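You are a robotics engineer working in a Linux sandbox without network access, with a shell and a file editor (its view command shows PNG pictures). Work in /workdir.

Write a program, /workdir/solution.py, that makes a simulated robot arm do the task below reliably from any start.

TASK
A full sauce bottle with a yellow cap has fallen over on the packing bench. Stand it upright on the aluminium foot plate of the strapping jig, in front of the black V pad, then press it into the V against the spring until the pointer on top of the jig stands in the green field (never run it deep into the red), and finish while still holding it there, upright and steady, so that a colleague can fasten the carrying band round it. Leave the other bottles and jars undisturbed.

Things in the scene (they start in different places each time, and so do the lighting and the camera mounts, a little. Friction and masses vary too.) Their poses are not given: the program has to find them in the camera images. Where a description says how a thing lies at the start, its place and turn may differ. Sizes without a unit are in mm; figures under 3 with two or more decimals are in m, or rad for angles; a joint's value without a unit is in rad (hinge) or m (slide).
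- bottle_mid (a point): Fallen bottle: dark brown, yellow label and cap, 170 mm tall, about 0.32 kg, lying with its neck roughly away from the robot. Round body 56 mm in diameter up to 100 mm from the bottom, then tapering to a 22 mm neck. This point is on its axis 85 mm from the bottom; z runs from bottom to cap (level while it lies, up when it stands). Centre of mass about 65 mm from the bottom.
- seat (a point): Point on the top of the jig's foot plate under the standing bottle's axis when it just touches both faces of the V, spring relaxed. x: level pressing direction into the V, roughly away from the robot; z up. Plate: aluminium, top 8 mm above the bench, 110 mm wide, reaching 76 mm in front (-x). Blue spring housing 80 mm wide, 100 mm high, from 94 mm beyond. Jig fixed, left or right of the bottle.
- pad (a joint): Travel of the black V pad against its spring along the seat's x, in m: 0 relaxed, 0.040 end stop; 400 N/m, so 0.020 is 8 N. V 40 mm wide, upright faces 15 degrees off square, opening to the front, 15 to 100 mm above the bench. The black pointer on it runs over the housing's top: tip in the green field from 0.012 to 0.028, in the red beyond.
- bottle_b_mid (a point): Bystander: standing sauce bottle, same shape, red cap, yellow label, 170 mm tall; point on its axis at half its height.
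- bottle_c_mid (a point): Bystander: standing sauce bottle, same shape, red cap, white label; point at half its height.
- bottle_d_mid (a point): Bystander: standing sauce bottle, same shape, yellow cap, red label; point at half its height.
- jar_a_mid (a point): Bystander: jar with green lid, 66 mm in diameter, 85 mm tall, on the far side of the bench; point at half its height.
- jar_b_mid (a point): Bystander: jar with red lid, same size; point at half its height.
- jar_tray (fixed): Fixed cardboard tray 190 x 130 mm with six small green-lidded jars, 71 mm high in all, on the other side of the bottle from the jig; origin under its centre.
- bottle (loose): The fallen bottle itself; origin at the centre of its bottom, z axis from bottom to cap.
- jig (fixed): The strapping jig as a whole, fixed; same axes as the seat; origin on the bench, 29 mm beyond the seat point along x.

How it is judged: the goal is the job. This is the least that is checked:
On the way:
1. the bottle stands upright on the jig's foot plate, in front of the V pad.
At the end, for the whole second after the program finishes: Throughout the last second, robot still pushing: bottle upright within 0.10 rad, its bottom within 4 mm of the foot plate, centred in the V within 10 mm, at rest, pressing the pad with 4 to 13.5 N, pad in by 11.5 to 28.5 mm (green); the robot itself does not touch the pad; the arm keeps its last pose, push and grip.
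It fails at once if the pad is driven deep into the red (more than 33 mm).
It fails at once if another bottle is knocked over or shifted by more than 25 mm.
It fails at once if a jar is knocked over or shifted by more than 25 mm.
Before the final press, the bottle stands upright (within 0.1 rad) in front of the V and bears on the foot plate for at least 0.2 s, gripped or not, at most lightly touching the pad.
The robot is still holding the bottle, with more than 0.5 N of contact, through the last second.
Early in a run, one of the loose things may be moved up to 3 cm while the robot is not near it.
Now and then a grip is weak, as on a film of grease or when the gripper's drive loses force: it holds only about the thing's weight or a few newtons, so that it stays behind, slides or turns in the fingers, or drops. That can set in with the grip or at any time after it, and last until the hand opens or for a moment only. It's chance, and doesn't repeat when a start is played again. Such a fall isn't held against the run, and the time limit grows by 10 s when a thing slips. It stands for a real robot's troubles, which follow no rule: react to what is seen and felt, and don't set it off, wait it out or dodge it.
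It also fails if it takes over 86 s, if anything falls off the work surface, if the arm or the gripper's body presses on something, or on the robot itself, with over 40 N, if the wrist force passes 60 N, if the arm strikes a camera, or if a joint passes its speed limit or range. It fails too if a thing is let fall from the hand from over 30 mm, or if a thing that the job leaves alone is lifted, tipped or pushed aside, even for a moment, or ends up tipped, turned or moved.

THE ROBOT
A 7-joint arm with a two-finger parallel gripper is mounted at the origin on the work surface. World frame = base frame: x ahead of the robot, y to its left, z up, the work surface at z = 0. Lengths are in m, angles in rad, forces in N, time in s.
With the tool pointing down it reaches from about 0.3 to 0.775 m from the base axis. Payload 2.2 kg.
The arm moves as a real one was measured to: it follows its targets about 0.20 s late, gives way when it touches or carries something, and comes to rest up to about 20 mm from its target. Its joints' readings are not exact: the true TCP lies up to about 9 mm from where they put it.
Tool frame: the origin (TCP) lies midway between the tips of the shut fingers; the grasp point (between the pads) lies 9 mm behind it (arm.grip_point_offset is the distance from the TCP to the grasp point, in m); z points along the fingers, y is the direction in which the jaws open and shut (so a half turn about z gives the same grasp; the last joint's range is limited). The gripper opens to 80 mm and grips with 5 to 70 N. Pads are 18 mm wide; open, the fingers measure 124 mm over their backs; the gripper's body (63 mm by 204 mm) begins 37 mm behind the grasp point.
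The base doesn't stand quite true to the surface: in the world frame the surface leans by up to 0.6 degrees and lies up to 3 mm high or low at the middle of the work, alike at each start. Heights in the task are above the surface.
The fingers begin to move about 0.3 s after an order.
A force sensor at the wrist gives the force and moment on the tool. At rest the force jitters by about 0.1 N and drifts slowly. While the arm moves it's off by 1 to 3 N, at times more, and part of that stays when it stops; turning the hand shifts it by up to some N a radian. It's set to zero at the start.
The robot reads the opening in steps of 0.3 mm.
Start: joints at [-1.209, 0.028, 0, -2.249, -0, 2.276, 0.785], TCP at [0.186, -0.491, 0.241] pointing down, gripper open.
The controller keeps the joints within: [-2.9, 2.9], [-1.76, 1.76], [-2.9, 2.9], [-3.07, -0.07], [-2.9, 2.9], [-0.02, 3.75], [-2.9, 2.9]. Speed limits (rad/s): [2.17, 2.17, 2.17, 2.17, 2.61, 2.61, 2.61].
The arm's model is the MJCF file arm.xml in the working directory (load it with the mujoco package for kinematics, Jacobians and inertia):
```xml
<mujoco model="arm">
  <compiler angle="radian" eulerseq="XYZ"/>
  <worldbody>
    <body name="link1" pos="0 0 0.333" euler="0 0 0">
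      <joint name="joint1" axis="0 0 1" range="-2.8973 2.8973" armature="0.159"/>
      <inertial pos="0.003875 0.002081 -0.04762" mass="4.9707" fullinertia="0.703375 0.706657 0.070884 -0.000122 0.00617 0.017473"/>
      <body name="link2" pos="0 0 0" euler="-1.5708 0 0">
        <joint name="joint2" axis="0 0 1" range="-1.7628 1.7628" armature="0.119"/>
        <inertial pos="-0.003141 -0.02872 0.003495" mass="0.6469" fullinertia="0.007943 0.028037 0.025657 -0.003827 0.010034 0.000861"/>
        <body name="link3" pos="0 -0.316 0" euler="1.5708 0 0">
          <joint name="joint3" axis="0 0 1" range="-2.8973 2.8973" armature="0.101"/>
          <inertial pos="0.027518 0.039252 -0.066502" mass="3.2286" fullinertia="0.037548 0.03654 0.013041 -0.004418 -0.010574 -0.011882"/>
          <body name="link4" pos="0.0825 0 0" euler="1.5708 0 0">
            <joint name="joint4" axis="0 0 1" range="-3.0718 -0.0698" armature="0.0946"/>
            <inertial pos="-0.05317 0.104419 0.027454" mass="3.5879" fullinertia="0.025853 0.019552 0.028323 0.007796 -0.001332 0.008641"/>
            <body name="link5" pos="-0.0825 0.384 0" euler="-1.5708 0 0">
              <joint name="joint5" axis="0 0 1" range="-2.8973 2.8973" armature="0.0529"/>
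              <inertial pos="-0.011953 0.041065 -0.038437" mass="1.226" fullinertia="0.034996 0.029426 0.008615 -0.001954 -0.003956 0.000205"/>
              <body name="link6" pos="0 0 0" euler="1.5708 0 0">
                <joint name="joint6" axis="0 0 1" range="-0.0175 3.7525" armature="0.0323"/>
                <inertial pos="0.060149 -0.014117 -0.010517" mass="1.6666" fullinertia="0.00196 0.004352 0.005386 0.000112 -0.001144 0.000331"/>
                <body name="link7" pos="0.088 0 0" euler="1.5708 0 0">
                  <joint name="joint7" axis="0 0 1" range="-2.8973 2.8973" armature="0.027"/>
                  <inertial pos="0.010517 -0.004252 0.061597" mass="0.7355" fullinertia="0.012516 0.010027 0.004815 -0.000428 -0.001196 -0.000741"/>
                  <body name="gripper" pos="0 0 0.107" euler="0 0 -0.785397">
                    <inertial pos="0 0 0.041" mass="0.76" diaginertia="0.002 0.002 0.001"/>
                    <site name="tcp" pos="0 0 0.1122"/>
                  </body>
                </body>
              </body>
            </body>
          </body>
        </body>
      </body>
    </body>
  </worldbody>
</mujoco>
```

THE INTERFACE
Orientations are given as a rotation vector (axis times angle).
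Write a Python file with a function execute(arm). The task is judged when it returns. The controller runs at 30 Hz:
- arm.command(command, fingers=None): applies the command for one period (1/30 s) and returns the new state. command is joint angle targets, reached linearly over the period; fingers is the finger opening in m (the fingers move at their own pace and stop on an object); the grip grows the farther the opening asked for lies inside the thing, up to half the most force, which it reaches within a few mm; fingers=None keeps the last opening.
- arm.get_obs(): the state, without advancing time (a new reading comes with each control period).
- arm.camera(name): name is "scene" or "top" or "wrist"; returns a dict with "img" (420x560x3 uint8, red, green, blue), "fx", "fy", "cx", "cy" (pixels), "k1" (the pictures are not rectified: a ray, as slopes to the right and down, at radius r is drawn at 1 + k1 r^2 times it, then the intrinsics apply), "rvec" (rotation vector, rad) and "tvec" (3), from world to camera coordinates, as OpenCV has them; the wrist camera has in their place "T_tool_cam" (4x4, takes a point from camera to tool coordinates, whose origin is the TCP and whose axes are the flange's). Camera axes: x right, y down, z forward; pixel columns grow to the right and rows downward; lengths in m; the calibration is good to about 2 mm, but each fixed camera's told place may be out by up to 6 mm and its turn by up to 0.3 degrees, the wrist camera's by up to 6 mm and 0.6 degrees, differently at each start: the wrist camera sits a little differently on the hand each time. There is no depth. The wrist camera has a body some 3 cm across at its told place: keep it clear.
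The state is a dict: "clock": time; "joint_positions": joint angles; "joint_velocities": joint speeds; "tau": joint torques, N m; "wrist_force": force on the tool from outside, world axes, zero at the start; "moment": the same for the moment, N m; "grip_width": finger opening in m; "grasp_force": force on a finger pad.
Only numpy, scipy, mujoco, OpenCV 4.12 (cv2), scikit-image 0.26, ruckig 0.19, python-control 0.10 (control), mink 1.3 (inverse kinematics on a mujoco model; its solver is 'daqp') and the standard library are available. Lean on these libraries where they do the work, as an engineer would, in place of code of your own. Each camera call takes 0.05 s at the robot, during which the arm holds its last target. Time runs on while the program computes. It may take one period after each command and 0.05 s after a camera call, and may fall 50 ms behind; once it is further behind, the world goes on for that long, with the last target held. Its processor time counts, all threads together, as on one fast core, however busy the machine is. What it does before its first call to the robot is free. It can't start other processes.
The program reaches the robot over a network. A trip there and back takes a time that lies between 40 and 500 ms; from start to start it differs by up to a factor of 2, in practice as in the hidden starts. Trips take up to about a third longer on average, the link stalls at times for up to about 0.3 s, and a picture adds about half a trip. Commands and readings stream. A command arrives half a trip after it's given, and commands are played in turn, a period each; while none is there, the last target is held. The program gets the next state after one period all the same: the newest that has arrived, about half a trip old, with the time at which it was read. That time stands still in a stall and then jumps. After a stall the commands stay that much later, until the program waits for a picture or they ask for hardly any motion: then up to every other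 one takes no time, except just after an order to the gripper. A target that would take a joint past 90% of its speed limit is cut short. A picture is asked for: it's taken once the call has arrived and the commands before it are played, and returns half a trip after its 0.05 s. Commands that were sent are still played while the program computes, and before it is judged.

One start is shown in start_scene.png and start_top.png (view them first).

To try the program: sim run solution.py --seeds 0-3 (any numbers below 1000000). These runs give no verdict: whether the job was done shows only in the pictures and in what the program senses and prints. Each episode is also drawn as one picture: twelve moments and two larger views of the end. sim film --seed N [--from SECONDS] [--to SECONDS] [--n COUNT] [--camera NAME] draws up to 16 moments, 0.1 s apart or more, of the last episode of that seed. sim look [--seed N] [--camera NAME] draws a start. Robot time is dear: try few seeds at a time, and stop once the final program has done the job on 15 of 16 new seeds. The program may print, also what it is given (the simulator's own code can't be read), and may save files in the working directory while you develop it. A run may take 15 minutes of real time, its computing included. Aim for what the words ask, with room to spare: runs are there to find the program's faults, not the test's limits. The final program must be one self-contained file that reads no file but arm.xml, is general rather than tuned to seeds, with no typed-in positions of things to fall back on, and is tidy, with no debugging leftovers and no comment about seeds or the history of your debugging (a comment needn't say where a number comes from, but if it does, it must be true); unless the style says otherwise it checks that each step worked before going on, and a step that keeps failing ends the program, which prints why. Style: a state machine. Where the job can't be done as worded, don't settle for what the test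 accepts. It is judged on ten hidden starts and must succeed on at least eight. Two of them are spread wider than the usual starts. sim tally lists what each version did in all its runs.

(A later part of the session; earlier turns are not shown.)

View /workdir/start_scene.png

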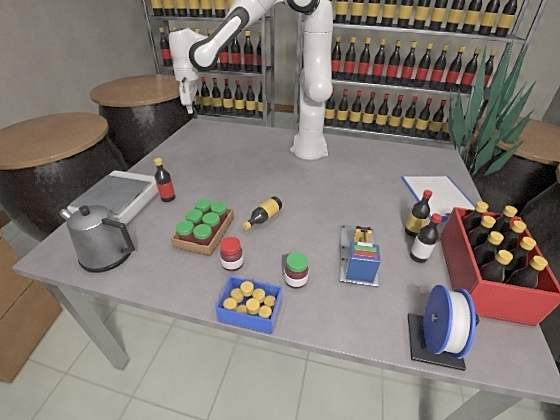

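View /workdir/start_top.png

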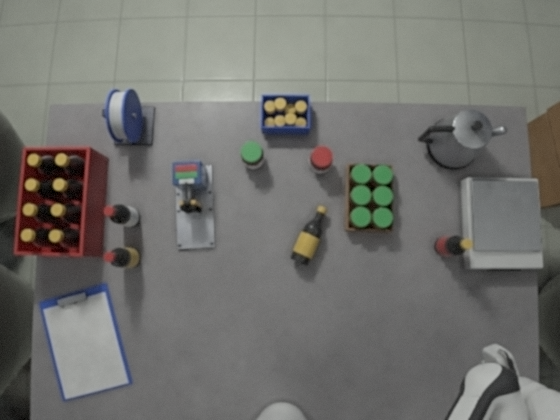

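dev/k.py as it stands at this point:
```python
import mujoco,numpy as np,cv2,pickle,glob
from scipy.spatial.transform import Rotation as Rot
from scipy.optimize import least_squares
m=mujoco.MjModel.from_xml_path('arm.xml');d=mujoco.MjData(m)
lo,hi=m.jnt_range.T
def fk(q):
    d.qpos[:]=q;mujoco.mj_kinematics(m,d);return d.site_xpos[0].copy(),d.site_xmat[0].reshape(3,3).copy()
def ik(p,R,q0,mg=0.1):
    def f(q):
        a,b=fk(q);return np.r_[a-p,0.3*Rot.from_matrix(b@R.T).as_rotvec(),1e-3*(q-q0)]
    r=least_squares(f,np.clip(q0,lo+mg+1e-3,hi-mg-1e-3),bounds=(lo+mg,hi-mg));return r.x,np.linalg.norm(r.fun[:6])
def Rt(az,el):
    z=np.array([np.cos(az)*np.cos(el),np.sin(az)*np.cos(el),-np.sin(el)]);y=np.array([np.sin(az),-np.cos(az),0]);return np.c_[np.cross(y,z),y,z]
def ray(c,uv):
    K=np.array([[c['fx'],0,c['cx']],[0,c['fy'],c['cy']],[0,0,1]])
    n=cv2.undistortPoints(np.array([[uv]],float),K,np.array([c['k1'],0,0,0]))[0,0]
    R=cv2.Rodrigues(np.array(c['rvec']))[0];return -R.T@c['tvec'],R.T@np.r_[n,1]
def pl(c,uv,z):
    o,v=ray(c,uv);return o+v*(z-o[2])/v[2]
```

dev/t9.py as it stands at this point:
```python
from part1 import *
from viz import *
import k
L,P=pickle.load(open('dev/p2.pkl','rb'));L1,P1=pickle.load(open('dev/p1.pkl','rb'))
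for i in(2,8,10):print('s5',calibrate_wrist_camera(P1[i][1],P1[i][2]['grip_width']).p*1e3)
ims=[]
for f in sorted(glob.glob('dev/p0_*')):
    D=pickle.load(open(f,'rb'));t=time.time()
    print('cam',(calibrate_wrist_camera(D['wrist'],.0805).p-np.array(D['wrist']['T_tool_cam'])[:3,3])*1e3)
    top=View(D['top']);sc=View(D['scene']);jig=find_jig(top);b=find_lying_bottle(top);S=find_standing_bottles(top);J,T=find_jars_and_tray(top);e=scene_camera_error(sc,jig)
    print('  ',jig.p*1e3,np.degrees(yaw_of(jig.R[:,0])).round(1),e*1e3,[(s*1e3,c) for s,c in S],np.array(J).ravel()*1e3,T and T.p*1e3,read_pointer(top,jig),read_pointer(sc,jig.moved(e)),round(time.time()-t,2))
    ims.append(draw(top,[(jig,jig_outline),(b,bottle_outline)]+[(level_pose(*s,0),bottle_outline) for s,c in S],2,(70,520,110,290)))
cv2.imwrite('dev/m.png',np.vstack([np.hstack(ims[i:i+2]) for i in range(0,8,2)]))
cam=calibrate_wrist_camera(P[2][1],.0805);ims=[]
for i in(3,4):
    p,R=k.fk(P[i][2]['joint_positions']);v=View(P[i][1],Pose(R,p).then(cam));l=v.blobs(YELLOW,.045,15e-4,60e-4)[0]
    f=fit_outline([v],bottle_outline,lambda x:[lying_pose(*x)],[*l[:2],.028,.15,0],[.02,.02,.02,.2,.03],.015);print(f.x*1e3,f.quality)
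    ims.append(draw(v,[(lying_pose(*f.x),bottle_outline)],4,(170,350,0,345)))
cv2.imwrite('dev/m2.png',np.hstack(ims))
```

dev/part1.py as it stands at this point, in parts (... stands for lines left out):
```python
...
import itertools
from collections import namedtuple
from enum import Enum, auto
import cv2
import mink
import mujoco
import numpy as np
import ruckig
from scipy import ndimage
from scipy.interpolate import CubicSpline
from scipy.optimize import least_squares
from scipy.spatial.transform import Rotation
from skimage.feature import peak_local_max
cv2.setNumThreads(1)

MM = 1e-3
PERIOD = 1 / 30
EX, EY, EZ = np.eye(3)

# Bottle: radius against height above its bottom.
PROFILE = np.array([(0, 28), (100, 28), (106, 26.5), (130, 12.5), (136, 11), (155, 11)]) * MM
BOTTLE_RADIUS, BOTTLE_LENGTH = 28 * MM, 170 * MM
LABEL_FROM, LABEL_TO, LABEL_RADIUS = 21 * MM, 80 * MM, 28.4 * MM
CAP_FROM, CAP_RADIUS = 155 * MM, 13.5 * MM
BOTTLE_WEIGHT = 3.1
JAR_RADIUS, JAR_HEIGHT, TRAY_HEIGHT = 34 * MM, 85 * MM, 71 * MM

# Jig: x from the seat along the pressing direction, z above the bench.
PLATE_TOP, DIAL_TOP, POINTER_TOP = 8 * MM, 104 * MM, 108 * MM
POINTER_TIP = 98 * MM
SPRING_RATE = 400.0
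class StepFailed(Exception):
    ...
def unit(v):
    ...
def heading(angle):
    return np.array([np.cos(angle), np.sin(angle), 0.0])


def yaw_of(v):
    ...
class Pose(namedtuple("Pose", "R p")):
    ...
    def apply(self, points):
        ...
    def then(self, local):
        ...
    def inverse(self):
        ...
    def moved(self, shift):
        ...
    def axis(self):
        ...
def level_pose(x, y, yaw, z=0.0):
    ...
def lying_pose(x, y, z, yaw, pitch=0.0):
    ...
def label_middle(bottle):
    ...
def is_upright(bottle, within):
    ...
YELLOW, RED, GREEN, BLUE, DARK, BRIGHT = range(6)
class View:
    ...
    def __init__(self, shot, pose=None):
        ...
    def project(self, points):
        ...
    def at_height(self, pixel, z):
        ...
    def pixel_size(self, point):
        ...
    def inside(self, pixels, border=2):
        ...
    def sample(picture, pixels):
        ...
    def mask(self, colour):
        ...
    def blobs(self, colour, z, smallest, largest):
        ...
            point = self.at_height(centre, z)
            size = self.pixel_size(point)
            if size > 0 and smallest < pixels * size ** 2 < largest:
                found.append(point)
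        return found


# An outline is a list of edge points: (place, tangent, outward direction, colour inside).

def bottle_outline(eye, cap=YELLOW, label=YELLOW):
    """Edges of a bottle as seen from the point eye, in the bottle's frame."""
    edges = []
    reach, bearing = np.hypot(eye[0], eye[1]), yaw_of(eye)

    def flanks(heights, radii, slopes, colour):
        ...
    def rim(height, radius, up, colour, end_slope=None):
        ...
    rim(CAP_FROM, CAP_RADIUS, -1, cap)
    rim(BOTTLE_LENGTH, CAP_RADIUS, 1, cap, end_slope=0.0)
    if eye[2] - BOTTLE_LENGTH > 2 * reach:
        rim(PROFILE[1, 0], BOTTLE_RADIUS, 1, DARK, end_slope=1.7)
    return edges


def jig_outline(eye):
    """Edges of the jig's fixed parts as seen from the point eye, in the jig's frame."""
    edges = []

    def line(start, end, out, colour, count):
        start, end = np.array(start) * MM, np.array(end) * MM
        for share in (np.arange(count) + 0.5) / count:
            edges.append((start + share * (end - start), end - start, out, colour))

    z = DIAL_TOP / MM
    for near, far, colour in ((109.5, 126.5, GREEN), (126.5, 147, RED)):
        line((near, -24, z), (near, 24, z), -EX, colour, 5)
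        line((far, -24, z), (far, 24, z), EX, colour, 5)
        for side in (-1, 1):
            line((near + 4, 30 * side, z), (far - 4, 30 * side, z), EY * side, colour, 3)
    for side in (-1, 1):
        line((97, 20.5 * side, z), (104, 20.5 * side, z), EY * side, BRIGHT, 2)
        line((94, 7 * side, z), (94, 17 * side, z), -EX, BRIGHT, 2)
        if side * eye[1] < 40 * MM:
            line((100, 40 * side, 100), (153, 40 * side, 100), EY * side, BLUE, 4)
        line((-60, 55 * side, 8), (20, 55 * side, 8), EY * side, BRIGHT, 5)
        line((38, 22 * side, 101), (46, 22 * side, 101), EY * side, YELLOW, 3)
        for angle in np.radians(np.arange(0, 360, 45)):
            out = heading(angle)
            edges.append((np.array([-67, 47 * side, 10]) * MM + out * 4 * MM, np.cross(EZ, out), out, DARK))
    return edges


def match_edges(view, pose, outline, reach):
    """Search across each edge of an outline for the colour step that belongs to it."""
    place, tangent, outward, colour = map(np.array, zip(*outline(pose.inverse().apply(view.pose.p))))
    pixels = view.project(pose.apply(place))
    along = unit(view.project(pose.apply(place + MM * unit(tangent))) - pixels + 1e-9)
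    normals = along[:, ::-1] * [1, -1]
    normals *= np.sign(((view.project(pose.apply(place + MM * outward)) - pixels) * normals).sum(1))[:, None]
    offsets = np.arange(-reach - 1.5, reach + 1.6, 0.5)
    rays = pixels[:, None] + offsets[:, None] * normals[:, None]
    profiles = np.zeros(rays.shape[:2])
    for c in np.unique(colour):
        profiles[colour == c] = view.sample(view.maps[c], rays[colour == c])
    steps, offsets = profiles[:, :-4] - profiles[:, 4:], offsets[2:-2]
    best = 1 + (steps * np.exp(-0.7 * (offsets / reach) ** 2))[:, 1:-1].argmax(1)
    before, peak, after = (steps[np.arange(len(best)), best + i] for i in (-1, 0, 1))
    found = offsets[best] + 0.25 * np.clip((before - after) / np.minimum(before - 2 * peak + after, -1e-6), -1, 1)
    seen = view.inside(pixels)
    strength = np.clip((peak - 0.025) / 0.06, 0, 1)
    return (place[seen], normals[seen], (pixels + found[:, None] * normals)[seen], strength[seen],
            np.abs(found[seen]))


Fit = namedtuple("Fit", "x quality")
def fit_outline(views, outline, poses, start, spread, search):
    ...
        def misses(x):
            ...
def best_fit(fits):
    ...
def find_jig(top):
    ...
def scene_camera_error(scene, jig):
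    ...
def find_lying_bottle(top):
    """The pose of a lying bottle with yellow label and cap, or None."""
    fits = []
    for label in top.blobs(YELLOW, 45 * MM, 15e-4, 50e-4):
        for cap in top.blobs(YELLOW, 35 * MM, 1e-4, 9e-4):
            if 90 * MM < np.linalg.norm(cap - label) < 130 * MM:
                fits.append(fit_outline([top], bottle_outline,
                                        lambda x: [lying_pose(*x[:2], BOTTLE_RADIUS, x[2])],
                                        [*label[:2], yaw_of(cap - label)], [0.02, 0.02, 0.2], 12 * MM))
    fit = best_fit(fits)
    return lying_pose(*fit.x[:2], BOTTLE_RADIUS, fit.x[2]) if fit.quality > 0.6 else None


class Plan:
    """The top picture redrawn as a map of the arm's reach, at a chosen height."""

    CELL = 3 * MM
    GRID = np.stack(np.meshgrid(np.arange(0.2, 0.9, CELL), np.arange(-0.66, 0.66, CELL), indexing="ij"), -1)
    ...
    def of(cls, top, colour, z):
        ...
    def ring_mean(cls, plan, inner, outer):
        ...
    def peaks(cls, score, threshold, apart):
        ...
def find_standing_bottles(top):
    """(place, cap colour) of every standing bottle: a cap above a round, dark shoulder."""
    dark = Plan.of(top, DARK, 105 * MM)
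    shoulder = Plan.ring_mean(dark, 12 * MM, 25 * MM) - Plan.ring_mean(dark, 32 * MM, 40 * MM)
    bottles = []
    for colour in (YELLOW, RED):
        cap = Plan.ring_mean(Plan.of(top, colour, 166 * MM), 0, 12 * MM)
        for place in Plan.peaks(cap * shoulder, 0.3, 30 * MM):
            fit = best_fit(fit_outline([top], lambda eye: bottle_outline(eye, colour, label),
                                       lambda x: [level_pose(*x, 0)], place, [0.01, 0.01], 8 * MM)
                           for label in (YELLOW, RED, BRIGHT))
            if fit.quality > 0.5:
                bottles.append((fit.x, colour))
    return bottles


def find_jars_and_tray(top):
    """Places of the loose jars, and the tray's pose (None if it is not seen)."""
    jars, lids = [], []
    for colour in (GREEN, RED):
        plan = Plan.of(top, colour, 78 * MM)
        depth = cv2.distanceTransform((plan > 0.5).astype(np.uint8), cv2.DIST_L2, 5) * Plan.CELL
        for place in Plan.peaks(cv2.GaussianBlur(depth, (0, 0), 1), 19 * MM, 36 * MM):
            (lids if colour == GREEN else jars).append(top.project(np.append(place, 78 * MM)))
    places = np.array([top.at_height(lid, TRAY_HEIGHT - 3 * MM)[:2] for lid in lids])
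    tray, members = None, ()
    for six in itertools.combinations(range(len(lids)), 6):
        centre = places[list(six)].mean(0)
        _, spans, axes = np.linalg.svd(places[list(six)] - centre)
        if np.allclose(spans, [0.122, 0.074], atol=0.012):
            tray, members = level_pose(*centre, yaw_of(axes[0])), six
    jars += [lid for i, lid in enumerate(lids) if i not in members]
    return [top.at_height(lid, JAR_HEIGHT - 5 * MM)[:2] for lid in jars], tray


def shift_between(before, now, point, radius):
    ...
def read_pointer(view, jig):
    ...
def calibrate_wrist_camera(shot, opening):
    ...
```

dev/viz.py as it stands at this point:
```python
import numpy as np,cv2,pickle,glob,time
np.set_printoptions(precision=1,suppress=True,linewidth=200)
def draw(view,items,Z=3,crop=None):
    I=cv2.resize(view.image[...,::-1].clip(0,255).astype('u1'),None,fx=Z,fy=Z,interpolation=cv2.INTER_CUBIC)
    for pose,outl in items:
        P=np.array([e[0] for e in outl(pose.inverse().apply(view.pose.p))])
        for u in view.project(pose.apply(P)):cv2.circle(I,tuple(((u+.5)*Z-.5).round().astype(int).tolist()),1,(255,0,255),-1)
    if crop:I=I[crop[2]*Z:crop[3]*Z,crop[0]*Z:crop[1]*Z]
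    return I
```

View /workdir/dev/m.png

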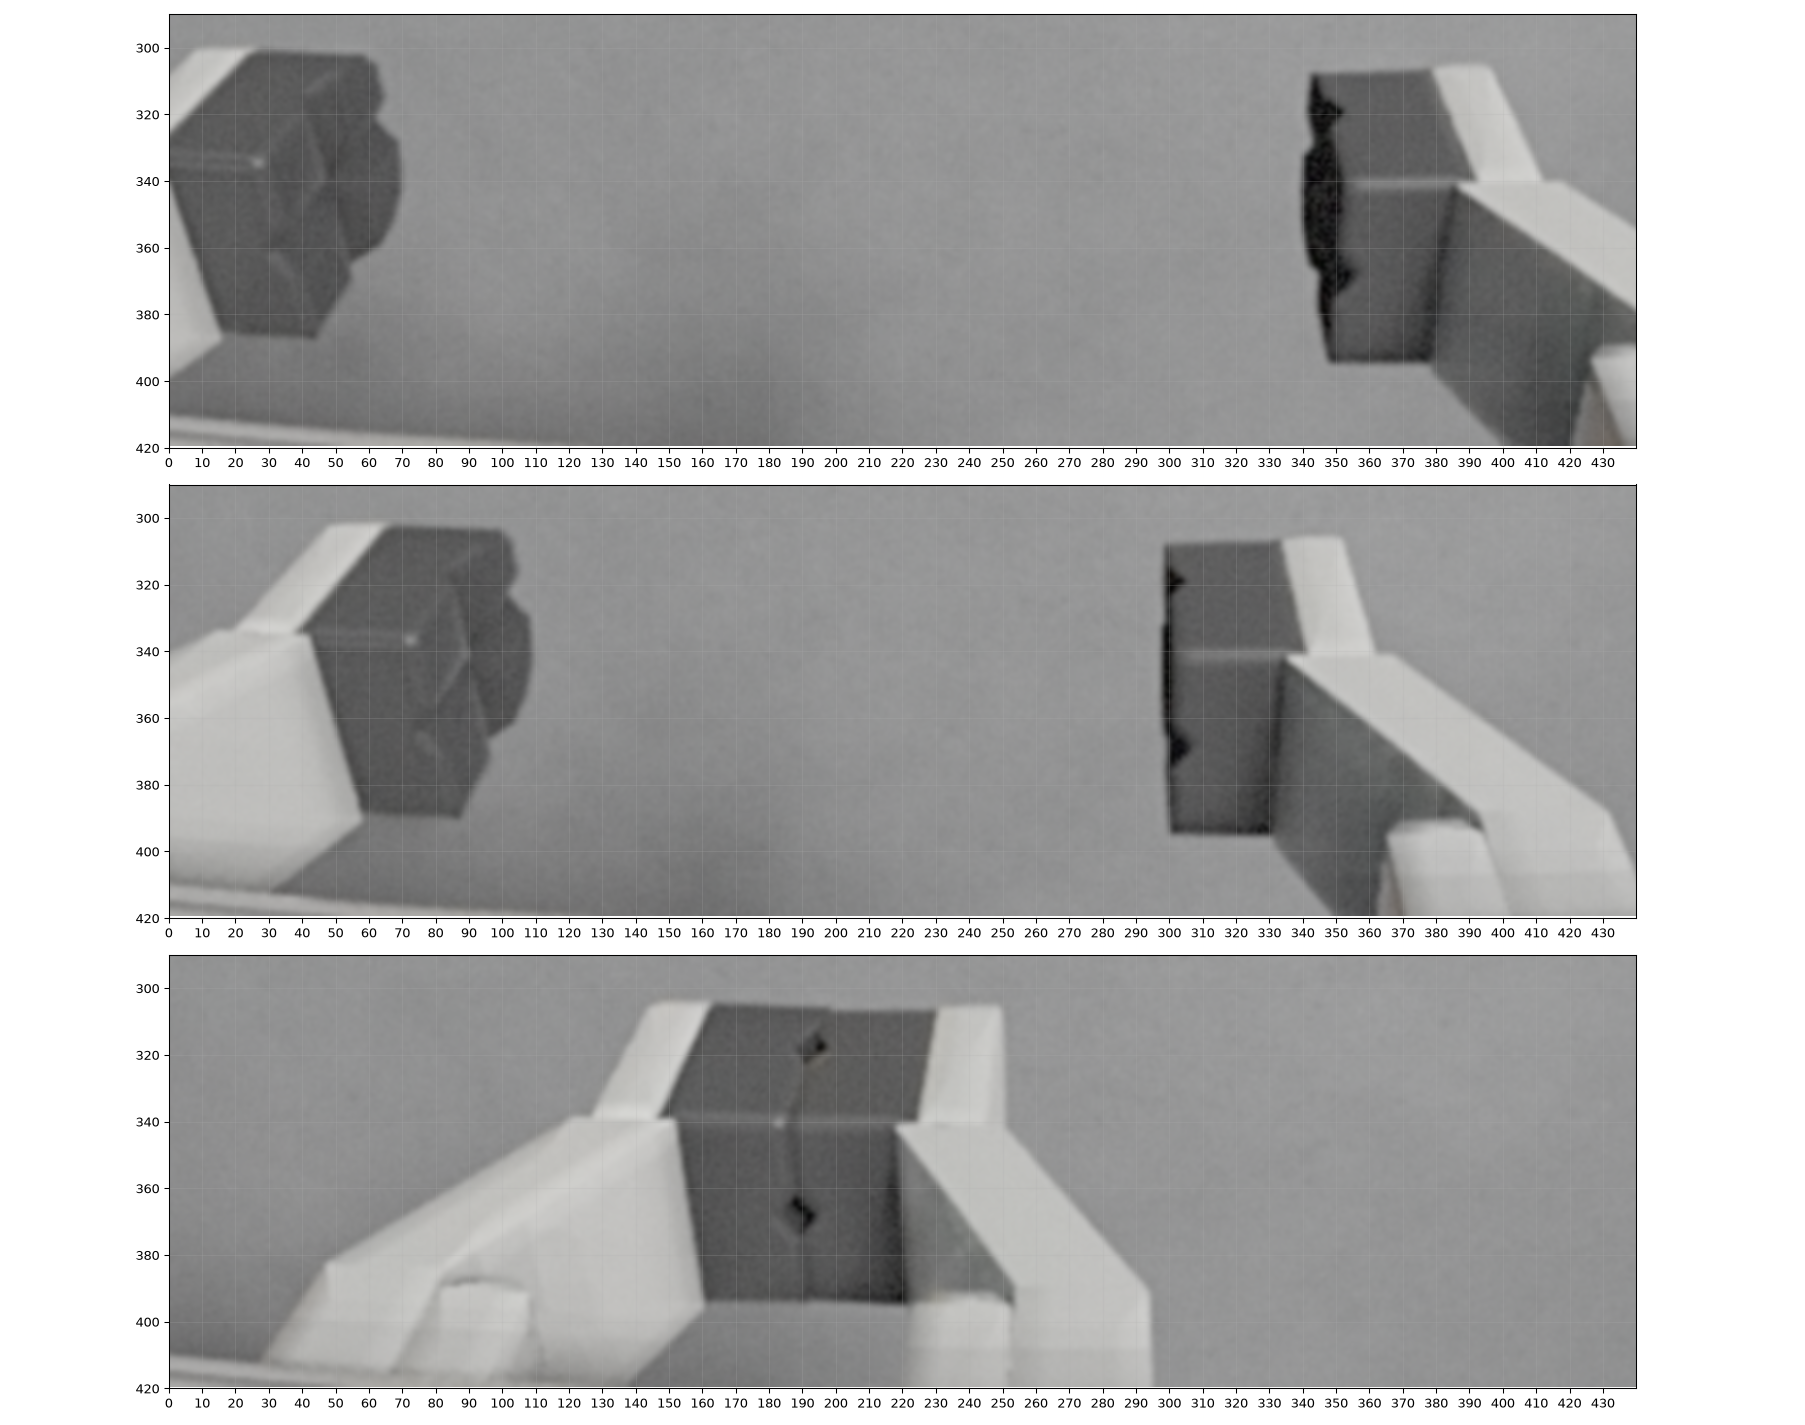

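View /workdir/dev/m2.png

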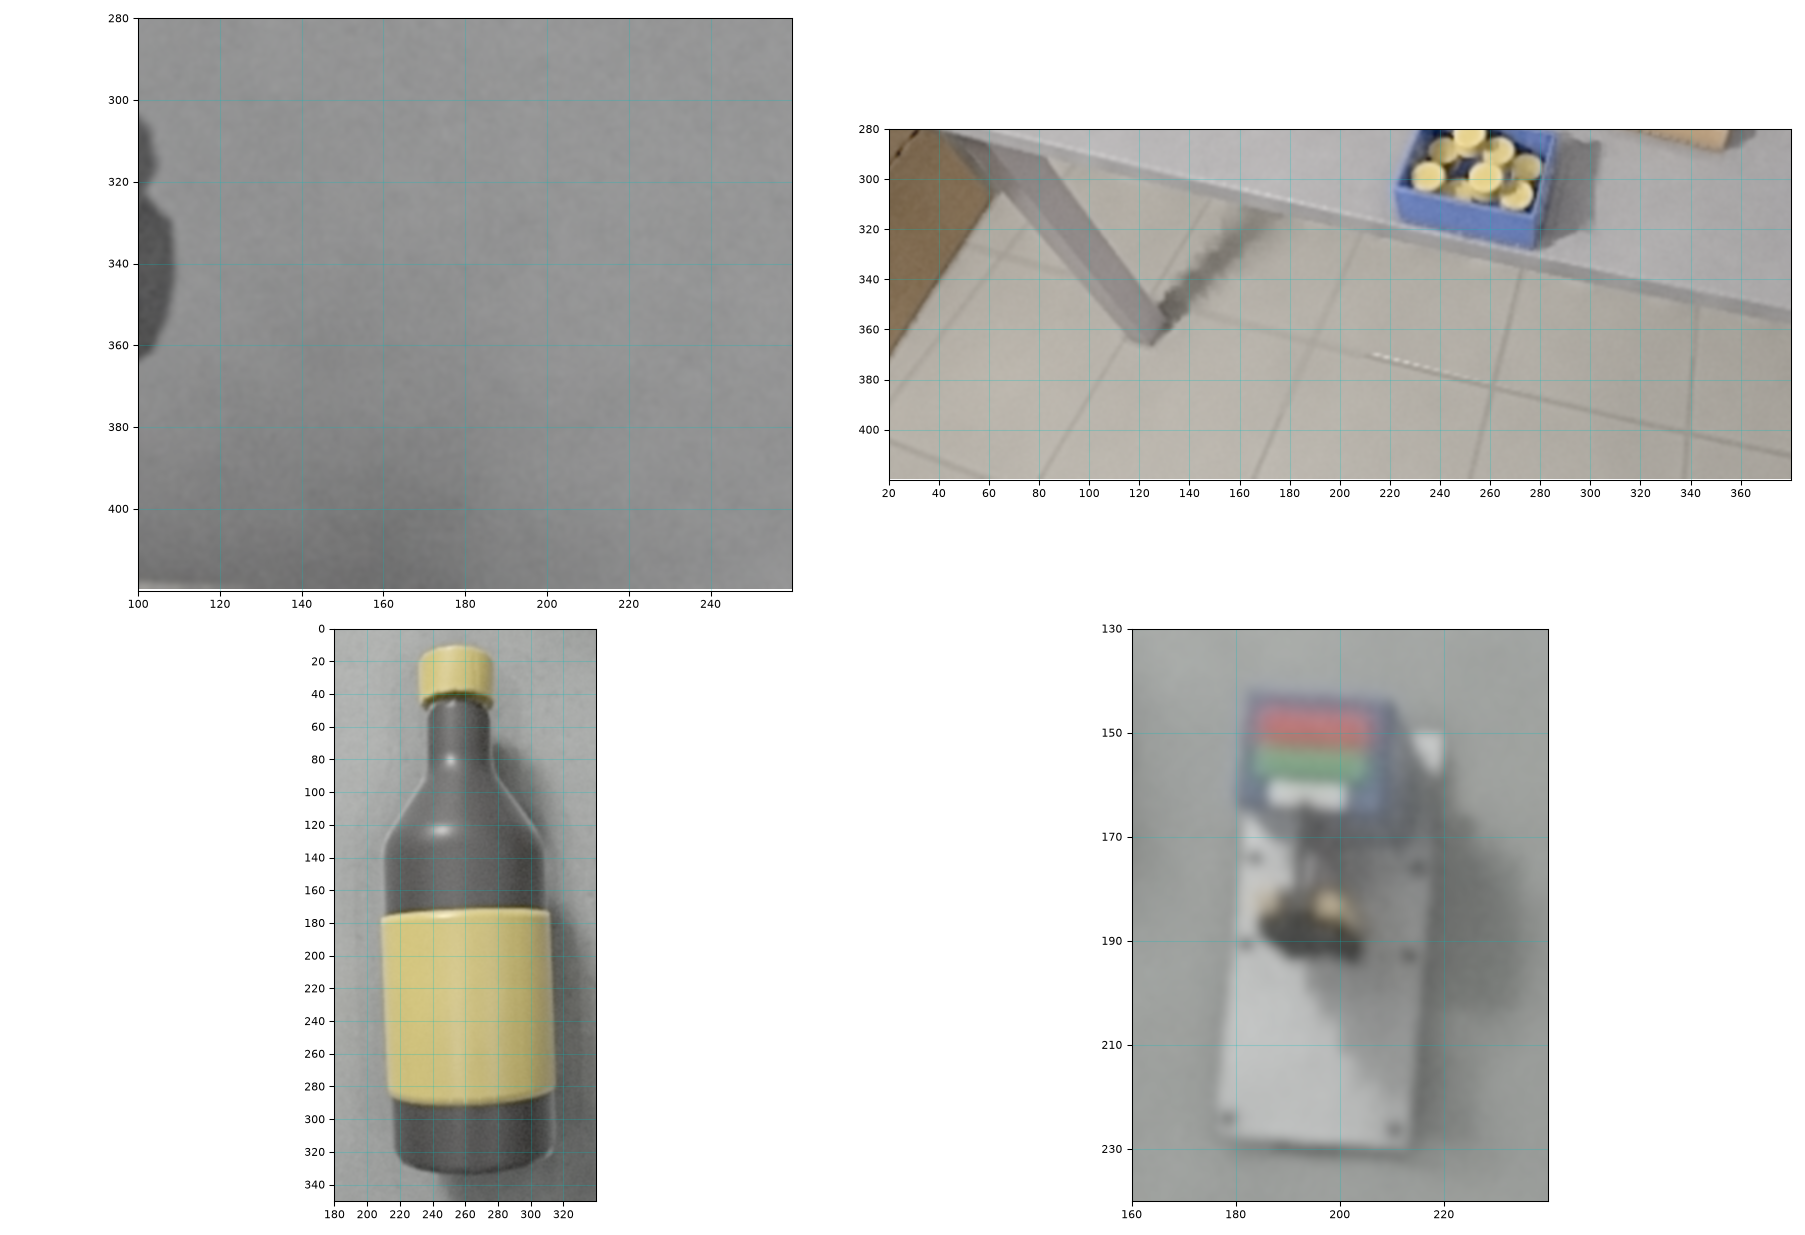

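```bash
cd /workdir; cat > dev/t10.py <<'E'
from part1 import *
import part1
from viz import *
import k
L,P=pickle.load(open('dev/p2.pkl','rb'))
cam=calibrate_wrist_camera(P[2][1],.0805);print(cam.p*1e3);ims=[]
for i in(3,4):
    p,R=k.fk(P[i][2]['joint_positions']);v=View(P[i][1],Pose(R,p).then(cam));l=v.blobs(YELLOW,.045,15e-4,60e-4)[0]
    f=fit_outline([v],bottle_outline,lambda x:[lying_pose(*x)],[*l[:2],.028,.15,0],[.02,.02,.02,.2,.03],.015);print(f.x*1e3,f.quality)
    b=lying_pose(*f.x);ims.append(draw(v,[(b,bottle_outline)],4,(170,350,0,345)))
    eye=b.inverse().apply(v.pose.p);rho=np.hypot(*eye[:2]);be=yaw_of(eye)
    # along the ridge
    hs=np.arange(-5,180,.25)*MM
    for r,rng in((28.3,(0,100)),(13.5,(140,178))):
        pr=v.sample(v.maps[YELLOW],v.project(b.apply(heading(be)*r*MM+hs[:,None]*EZ)));g=np.gradient(pr)*((hs>rng[0]*MM)&(hs<rng[1]*MM));print(' ridge',hs[g.argmax()]*1e3,hs[g.argmin()]*1e3)
    for h in [*range(4,100,12),*range(96,170,3)]:
        r0=np.interp(h*MM,*PROFILE.T) if h<155 else .0135;sl=(np.interp(h*MM+MM,*PROFILE.T)-np.interp(h*MM,*PROFILE.T))/MM;o=[]
        for s in(-1,1):
            out=heading(be+s*np.arccos((r0-sl*(h*MM-eye[2]))/rho));rs=r0+np.arange(-3,3,.1)*MM
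            pr=v.sample(v.maps[YELLOW if 21<h<80 or h>155 else DARK],v.project(b.apply(rs[:,None]*out+EZ*h*MM)));o.append(rs[ndimage.gaussian_filter1d(pr,2,order=1).argmin()]*1e3)
        print(h,np.round(np.mean(o),1),end=' | ')
    print()
cv2.imwrite('dev/m2.png',np.hstack(ims))
E
python dev/t10.py
```

View /workdir/dev/m2.png

```text
[ 77.7  21.4 -87.2]
[480.   -7.2  29.5 192.4 -16.7] 0.9705700263138708
 ridge 20.75 80.0
 ridge 154.75 171.0
4 26.6 | 16 27.0 | 28 28.7 | 40 28.6 | 52 28.7 | 64 28.7 | 76 28.6 | 88 27.5 | 96 27.7 | 99 27.6 | 102 27.4 | 105 26.4 | 108 24.8 | 111 23.1 | 114 21.2 | 117 19.4 | 120 17.4 | 123 15.5 | 126 13.6 | 129 12.0 | 132 11.1 | 135 10.7 | 138 10.7 | 141 10.9 | 144 11.0 | 147 10.9 | 150 10.9 | 153 10.2 | 156 13.3 | 159 13.0 | 162 12.8 | 165 12.8 | 168 12.9 | 
[477.  -11.5  26.9 191.  -23.9] 0.9723794357343154
 ridge 21.0 79.75
 ridge 142.00000000000003 140.75
4 27.2 | 16 27.6 | 28 28.9 | 40 29.0 | 52 28.9 | 64 29.2 | 76 29.1 | 88 27.6 | 96 27.8 | 99 27.9 | 102 27.8 | 105 27.1 | 108 25.7 | 111 23.7 | 114 21.8 | 117 19.9 | 120 18.0 | 123 16.0 | 126 14.1 | 129 12.4 | 132 11.5 | 135 11.1 | 138 10.9 | 141 11.0 | 144 11.0 | 147 11.0 | 150 10.9 | 153 10.8 | 156 14.5 | 159 14.4 | 162 14.3 | 165 14.2 | 168 14.2 |
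```

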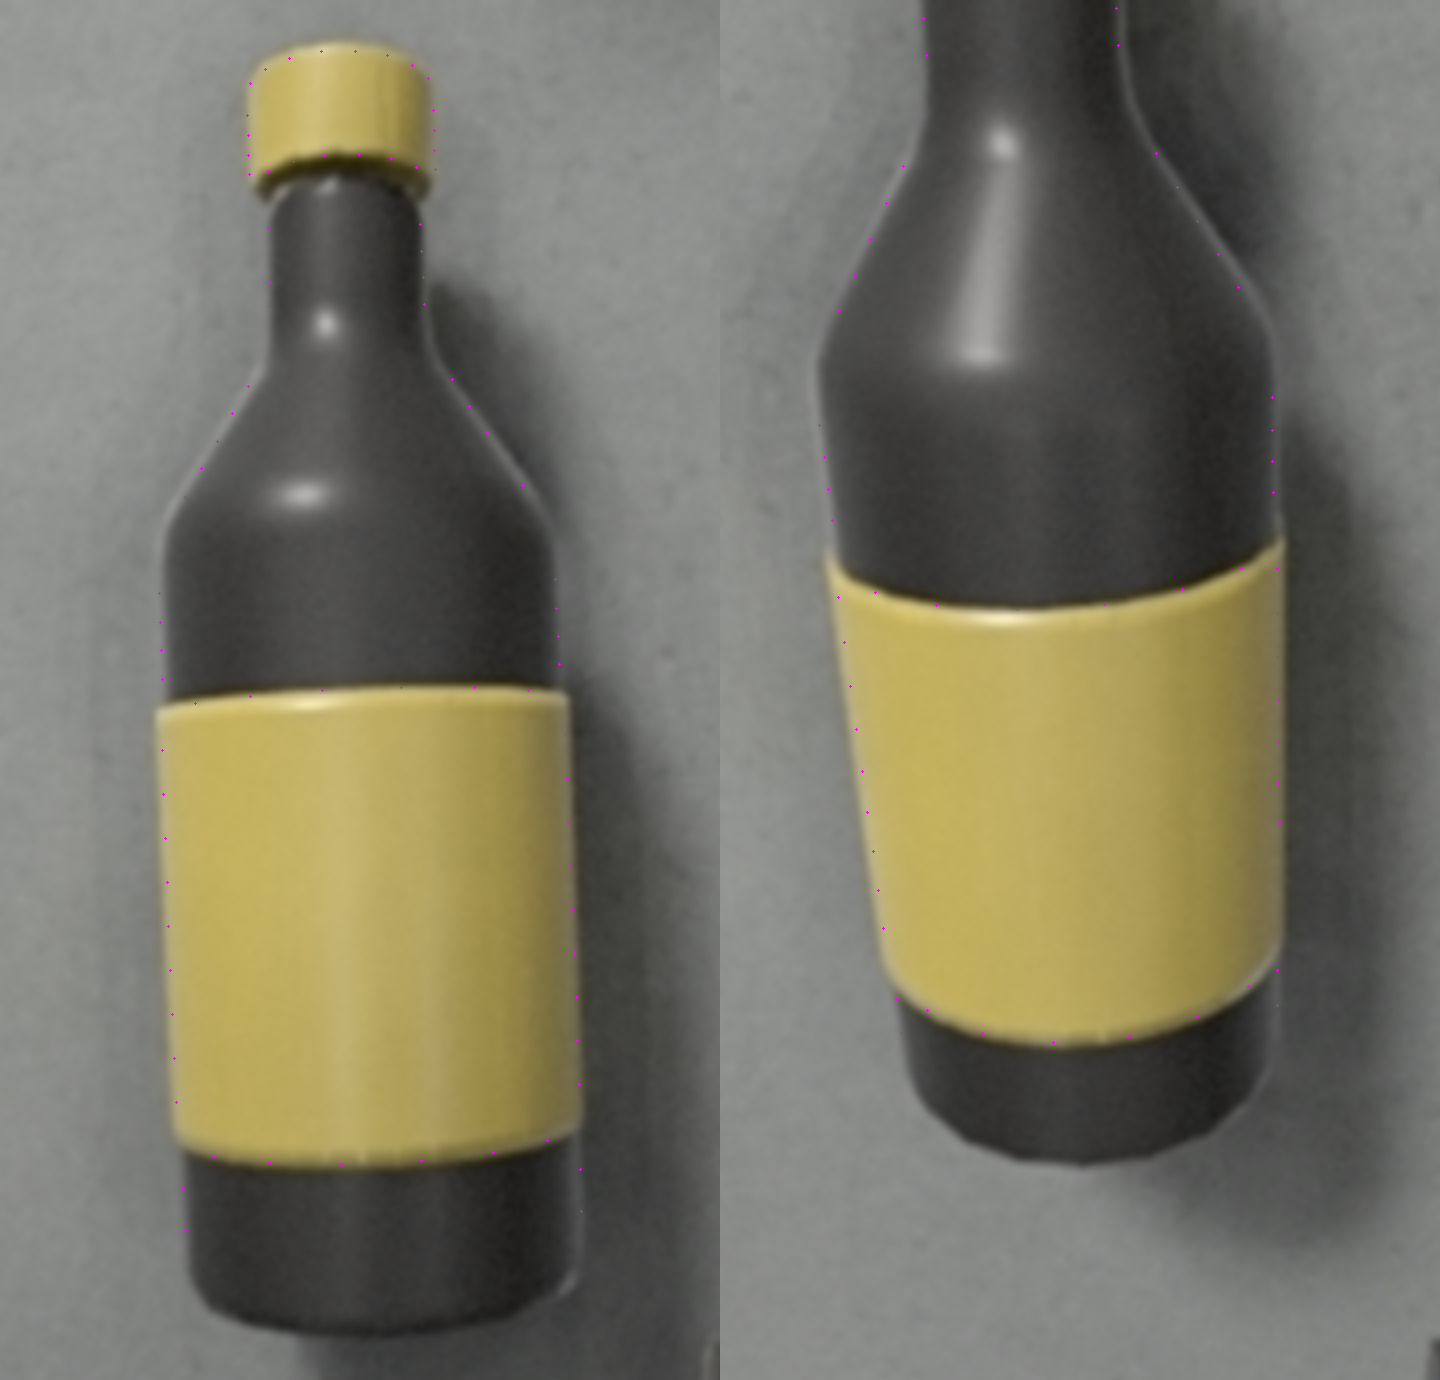

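```bash
cd /workdir; cat > dev/ed.py <<'E'
import re
s=open('dev/part1.py').read()
s=s.replace("(106, 26.5), (130, 12.5), (136, 11), (155, 11)","(105, 26.8), (129, 12.2), (134, 11), (154, 11)")
s=s.replace("21 * MM, 80 * MM, 28.4 * MM","20.5 * MM, 80 * MM, 28.8 * MM").replace("155 * MM, 13.5 * MM","154 * MM, 13 * MM")
a=s.index("# An outline is");b=s.index("def jig_outline")
s=s[:a]+'''# An outline is a table with a row per edge point: place, tangent, outward direction, colour inside.

def edge_rows(place, tangent, outward, colour):
    rows = np.empty((len(place), 10))
    rows[:, 0:3], rows[:, 3:6], rows[:, 6:9], rows[:, 9] = place, tangent, outward, colour
    return rows


def bottle_outline(eye, cap=YELLOW, label=YELLOW):
    """Edges of a bottle as seen from the point eye, in the bottle's frame."""
    reach, bearing = np.hypot(eye[0], eye[1]), yaw_of(eye)
    angles = bearing + np.radians(np.arange(-170, 180, 20))
    around, tangents = heading(angles), heading(angles + np.pi / 2)

    def flanks(heights, radii, slopes, colour):
        cosines = (radii - slopes * (heights - eye[2])) / reach
        seen = np.abs(cosines) < 0.9
        heights, radii, slopes = (np.tile(v[seen], 2)[:, None] for v in (heights, radii, slopes))
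        out = heading(bearing + np.outer([-1, 1], np.arccos(cosines[seen])).ravel())
        return edge_rows(out * radii + EZ * heights, EZ + out * slopes, out - EZ * slopes, colour)

    def band(low, high, radius, count, colour):
        return flanks(np.linspace(low + 3 * MM, high - 3 * MM, count), np.full(count, radius),
                      np.zeros(count), colour)

    def border(height, radius, up, colour):
        """The part of a band's border that faces the eye."""
        seen = np.cos(angles - bearing) > 0.25 + radius / reach
        return edge_rows(around * radius + EZ * height, tangents, EZ * up, colour)[seen]

    def skyline(height, radius, flare, colour):
        """The part of a ring where just one of the side below it and the face above it is seen."""
        points = around * radius + EZ * height
        seen = ((around * (eye - points)).sum(1) > 0) != (((EZ + flare * around) * (eye - points)).sum(1) > 0)
        return edge_rows(points, tangents, around + EZ, colour)[seen]

    heights = np.array([8, 14, 85, 89, 93, 97, 108, 112, 116, 120, 124, 127, 136, 140, 144, 148]) * MM
    radii = np.interp(heights, *PROFILE.T)
    edges = [flanks(heights, radii, (np.interp(heights + MM, *PROFILE.T) - radii) / MM, DARK),
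             band(LABEL_FROM, LABEL_TO, LABEL_RADIUS, 9, label),
             band(CAP_FROM, BOTTLE_LENGTH, CAP_RADIUS, 4, cap),
             border(LABEL_FROM, LABEL_RADIUS, -1, label),
             border(LABEL_TO, LABEL_RADIUS, 1, label),
             border(CAP_FROM, CAP_RADIUS, -1, cap),
             skyline(BOTTLE_LENGTH, CAP_RADIUS, 0.0, cap)]
    if eye[2] - BOTTLE_LENGTH > 2 * reach:
        edges.append(skyline(PROFILE[1, 0], BOTTLE_RADIUS, 1.7, DARK))
    return np.vstack(edges)


'''+s[b:]
s=s.replace("""        for share in (np.arange(count) + 0.5) / count:
            edges.append((start + share * (end - start), end - start, out, colour))
""","""        shares = (np.arange(count)[:, None] + 0.5) / count
        edges.append(edge_rows(start + shares * (end - start), end - start, out, colour))
""")
s=s.replace("""        for angle in np.radians(np.arange(0, 360, 45)):
            out = heading(angle)
            edges.append((np.array([-67, 47 * side, 10]) * MM + out * 4 * MM, np.cross(EZ, out), out, DARK))
    return edges""","""        angles = np.radians(np.arange(0, 360, 45))
        screw = (np.array([-67, 47 * side, 10]) + 4 * heading(angles)) * MM
        edges.append(edge_rows(screw, heading(angles + np.pi / 2), heading(angles), DARK))
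    return np.vstack(edges)""")
s=s.replace("    place, tangent, outward, colour = map(np.array, zip(*outline(pose.inverse().apply(view.pose.p))))\n","""    rows = outline(pose.inverse().apply(view.pose.p))
    place, tangent, outward, colour = rows[:, 0:3], rows[:, 3:6], rows[:, 6:9], rows[:, 9].astype(int)
""")
s=s.replace("np.array([np.cos(angle), np.sin(angle), 0.0])","np.array([np.cos(angle), np.sin(angle), 0.0 * angle]).T")
s=s.replace("""        cap = Plan.ring_mean(Plan.of(top, colour, 166 * MM), 0, 12 * MM)
""","""        plan = Plan.of(top, colour, 166 * MM)
        cap = Plan.ring_mean(plan, 0, 12 * MM)
        if colour == YELLOW:
            cap -= 2 * Plan.ring_mean(plan, 18 * MM, 25 * MM)
""").replace("Plan.peaks(cap * shoulder,","Plan.peaks(np.maximum(cap, 0) * shoulder,")
s=s.replace("np.arange(-0.66, 0.66, CELL)","np.arange(-0.57, 0.57, CELL)")
s=s.replace("""        for place in Plan.peaks(cv2.GaussianBlur(depth""","""        if colour == RED:
            depth *= Plan.ring_mean(plan, 48 * MM, 58 * MM) < 0.2
        for place in Plan.peaks(cv2.GaussianBlur(depth""")
open('dev/part1.py','w').write(s)
E
python dev/ed.py; sed -i 's/P=np.array(\[e\[0\] for e in outl(pose.inverse().apply(view.pose.p))\])/if pose is None:continue\n        P=outl(pose.inverse().apply(view.pose.p))[:,:3]/' dev/viz.py
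cat > dev/t11.py <<'E'
from part1 import *
from viz import *
for f in sorted(glob.glob('dev/p0_*')):
    top=View(pickle.load(open(f,'rb'))['top'])
    for l in top.blobs(YELLOW,.045,15e-4,60e-4):
      for c in top.blobs(YELLOW,.035,.2e-4,12e-4):
        if .08<np.linalg.norm(l-c)<.14:
            ft=fit_outline([top], bottle_outline,lambda x: [lying_pose(*x[:2], BOTTLE_RADIUS, x[2])],[*l[:2], yaw_of(c - l)], [0.02, 0.02, 0.2], 12 * MM)
            px=top.project(c).round().astype(int)
            print(f[-8:],l*1e3,np.linalg.norm(l-c).round(3),ft.quality,top.purity[0][px[1],px[0]])
E
python dev/t11.py; python dev/t9.py
```

View /workdir/dev/m.png

```text
5942.pkl [536.5  56.7  45. ] 0.107 0.9744226835392139 0.2940014
5942.pkl [536.5  56.7  45. ] 0.13 0.5773951084525497 0.3573011
5942.pkl [536.5  56.7  45. ] 0.123 0.5181024182449888 0.26066956
5942.pkl [536.5  56.7  45. ] 0.109 0.5173946074037641 0.27708417
6679.pkl [755.4 660.1  45. ] 0.118 0.6115709432849178 0.35652822
6679.pkl [682.1 660.2  45. ] 0.094 0.5878533075253168 0.35652822
6679.pkl [682.1 660.2  45. ] 0.12 0.5733338388579864 0.35080272
6679.pkl [606.1 661.6  45. ] 0.12 0.5791242047109537 0.35652822
6679.pkl [606.1 661.6  45. ] 0.092 0.614642462976001 0.35080272
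6679.pkl [530.8 662.8  45. ] 0.119 0.5682620427674716 0.35080272
6679.pkl [518.1 -86.7  45. ] 0.11 0.9859238808905638 0.26999173
8307.pkl [487.4  -0.5  45. ] 0.108 0.9931348161564932 0.3044534
8307.pkl [487.4  -0.5  45. ] 0.138 0.37814818277127216 0.32848537
8476.pkl [613.8 -17.4  45. ] 0.108 0.9559236472955457 0.28015536
8476.pkl [613.8 -17.4  45. ] 0.137 0.48163878713492997 0.2750186
8476.pkl [613.8 -17.4  45. ] 0.131 0.48472025477223923 0.22698474
3845.pkl [497.2 -27.4  45. ] 0.107 0.9874723916252454 0.28817558
4463.pkl [625.6 -40.4  45. ] 0.106 0.9634626468574559 0.27257589
7150.pkl [473.3 -10.8  45. ] 0.109 0.9848670634406583 0.28028917
8600.pkl [500.6  46.6  45. ] 0.107 0.9878593506360495 0.28575513
8600.pkl [500.6  46.6  45. ] 0.138 0.37554169589722597 0.30522254
s5 [ 74.  22. -95.]
s5 [ 74.4  22.4 -95.5]
s5 [ 74.4  22.5 -95.6]
cam [5.7 3.1 1.5]
   [ 608.3 -293.9    0. ] 11.9 [11.2 -5.5  0. ] [(array([ 529.9, -429.9]), 0), (array([610.5, 430.4]), 1), (array([546.8, 361.7]), 1)] [787.4 -92.8 757.4  53.9] [647.9 213.3   0. ] 0.0020000000000000018 0.0030000000000000027 0.55
cam [ 2.4 -1.2  3. ]
   [ 603.4 -334.8    0. ] 2.4 [1.4 6.8 0. ] [(array([ 616.9, -473.6]), 0), (array([648.9, 456.2]), 1), (array([544.5, 434.2]), 1)] [784.4 -41.9 823.4 170.7] [631.6 140.7   0. ] 0.0020000000000000018 0.0020000000000000018 0.45
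cam [ 6.3 -3.   2.4]
   [544.5 278.3   0. ] -14.1 [-21.3  -1.9   0. ] [(array([ 442.5, -449.1]), 0), (array([489.8, 435.3]), 1), (array([397.6, 425.5]), 1)] [769.4 -50.9 781.4  53.9] [ 578.7 -185.5    0. ] 0.0 0.0010000000000000009 0.5
cam [ 7.4 -1.9  0.2]
   [622.5 269.1   0. ] -11.9 [-12.    1.2   0. ] [(array([ 597.1, -401.4]), 0), (array([646.4, 415.6]), 1), (array([457.8, 462. ]), 1)] [748.5 -77.8 775.4  77.9] [ 668.5 -202.4    0. ] 0.0020000000000000018 0.0025000000000000022 0.5
cam [ 2.  -1.3 -4.1]
   [618.6 166.5   0. ] -12.4 [-7.  0.  0.] [(array([ 600. , -454.3]), 0), (array([598.6, 455.9]), 1), (array([498.7, 445.2]), 1)] [769.4 -89.9 733.5  12. ] [ 623.7 -324.2    0. ] 0.0020000000000000018 0.0020000000000000018 0.5
cam [-1.3 -2.6 -2.3]
Traceback (most recent call last):
  File "/workdir/dev/t9.py", line 10, in <module>
    top=View(D['top']);sc=View(D['scene']);jig=find_jig(top);b=find_lying_bottle(top);S=find_standing_bottles(top);J,T=find_jars_and_tray(top);e=scene_camera_error(sc,jig)
                                               ~~~~~~~~^^^^^
  File "/workdir/dev/part1.py", line 319, in find_jig
    raise StepFailed("the jig is not to be seen")
part1.StepFailed: the jig is not to be seen
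```

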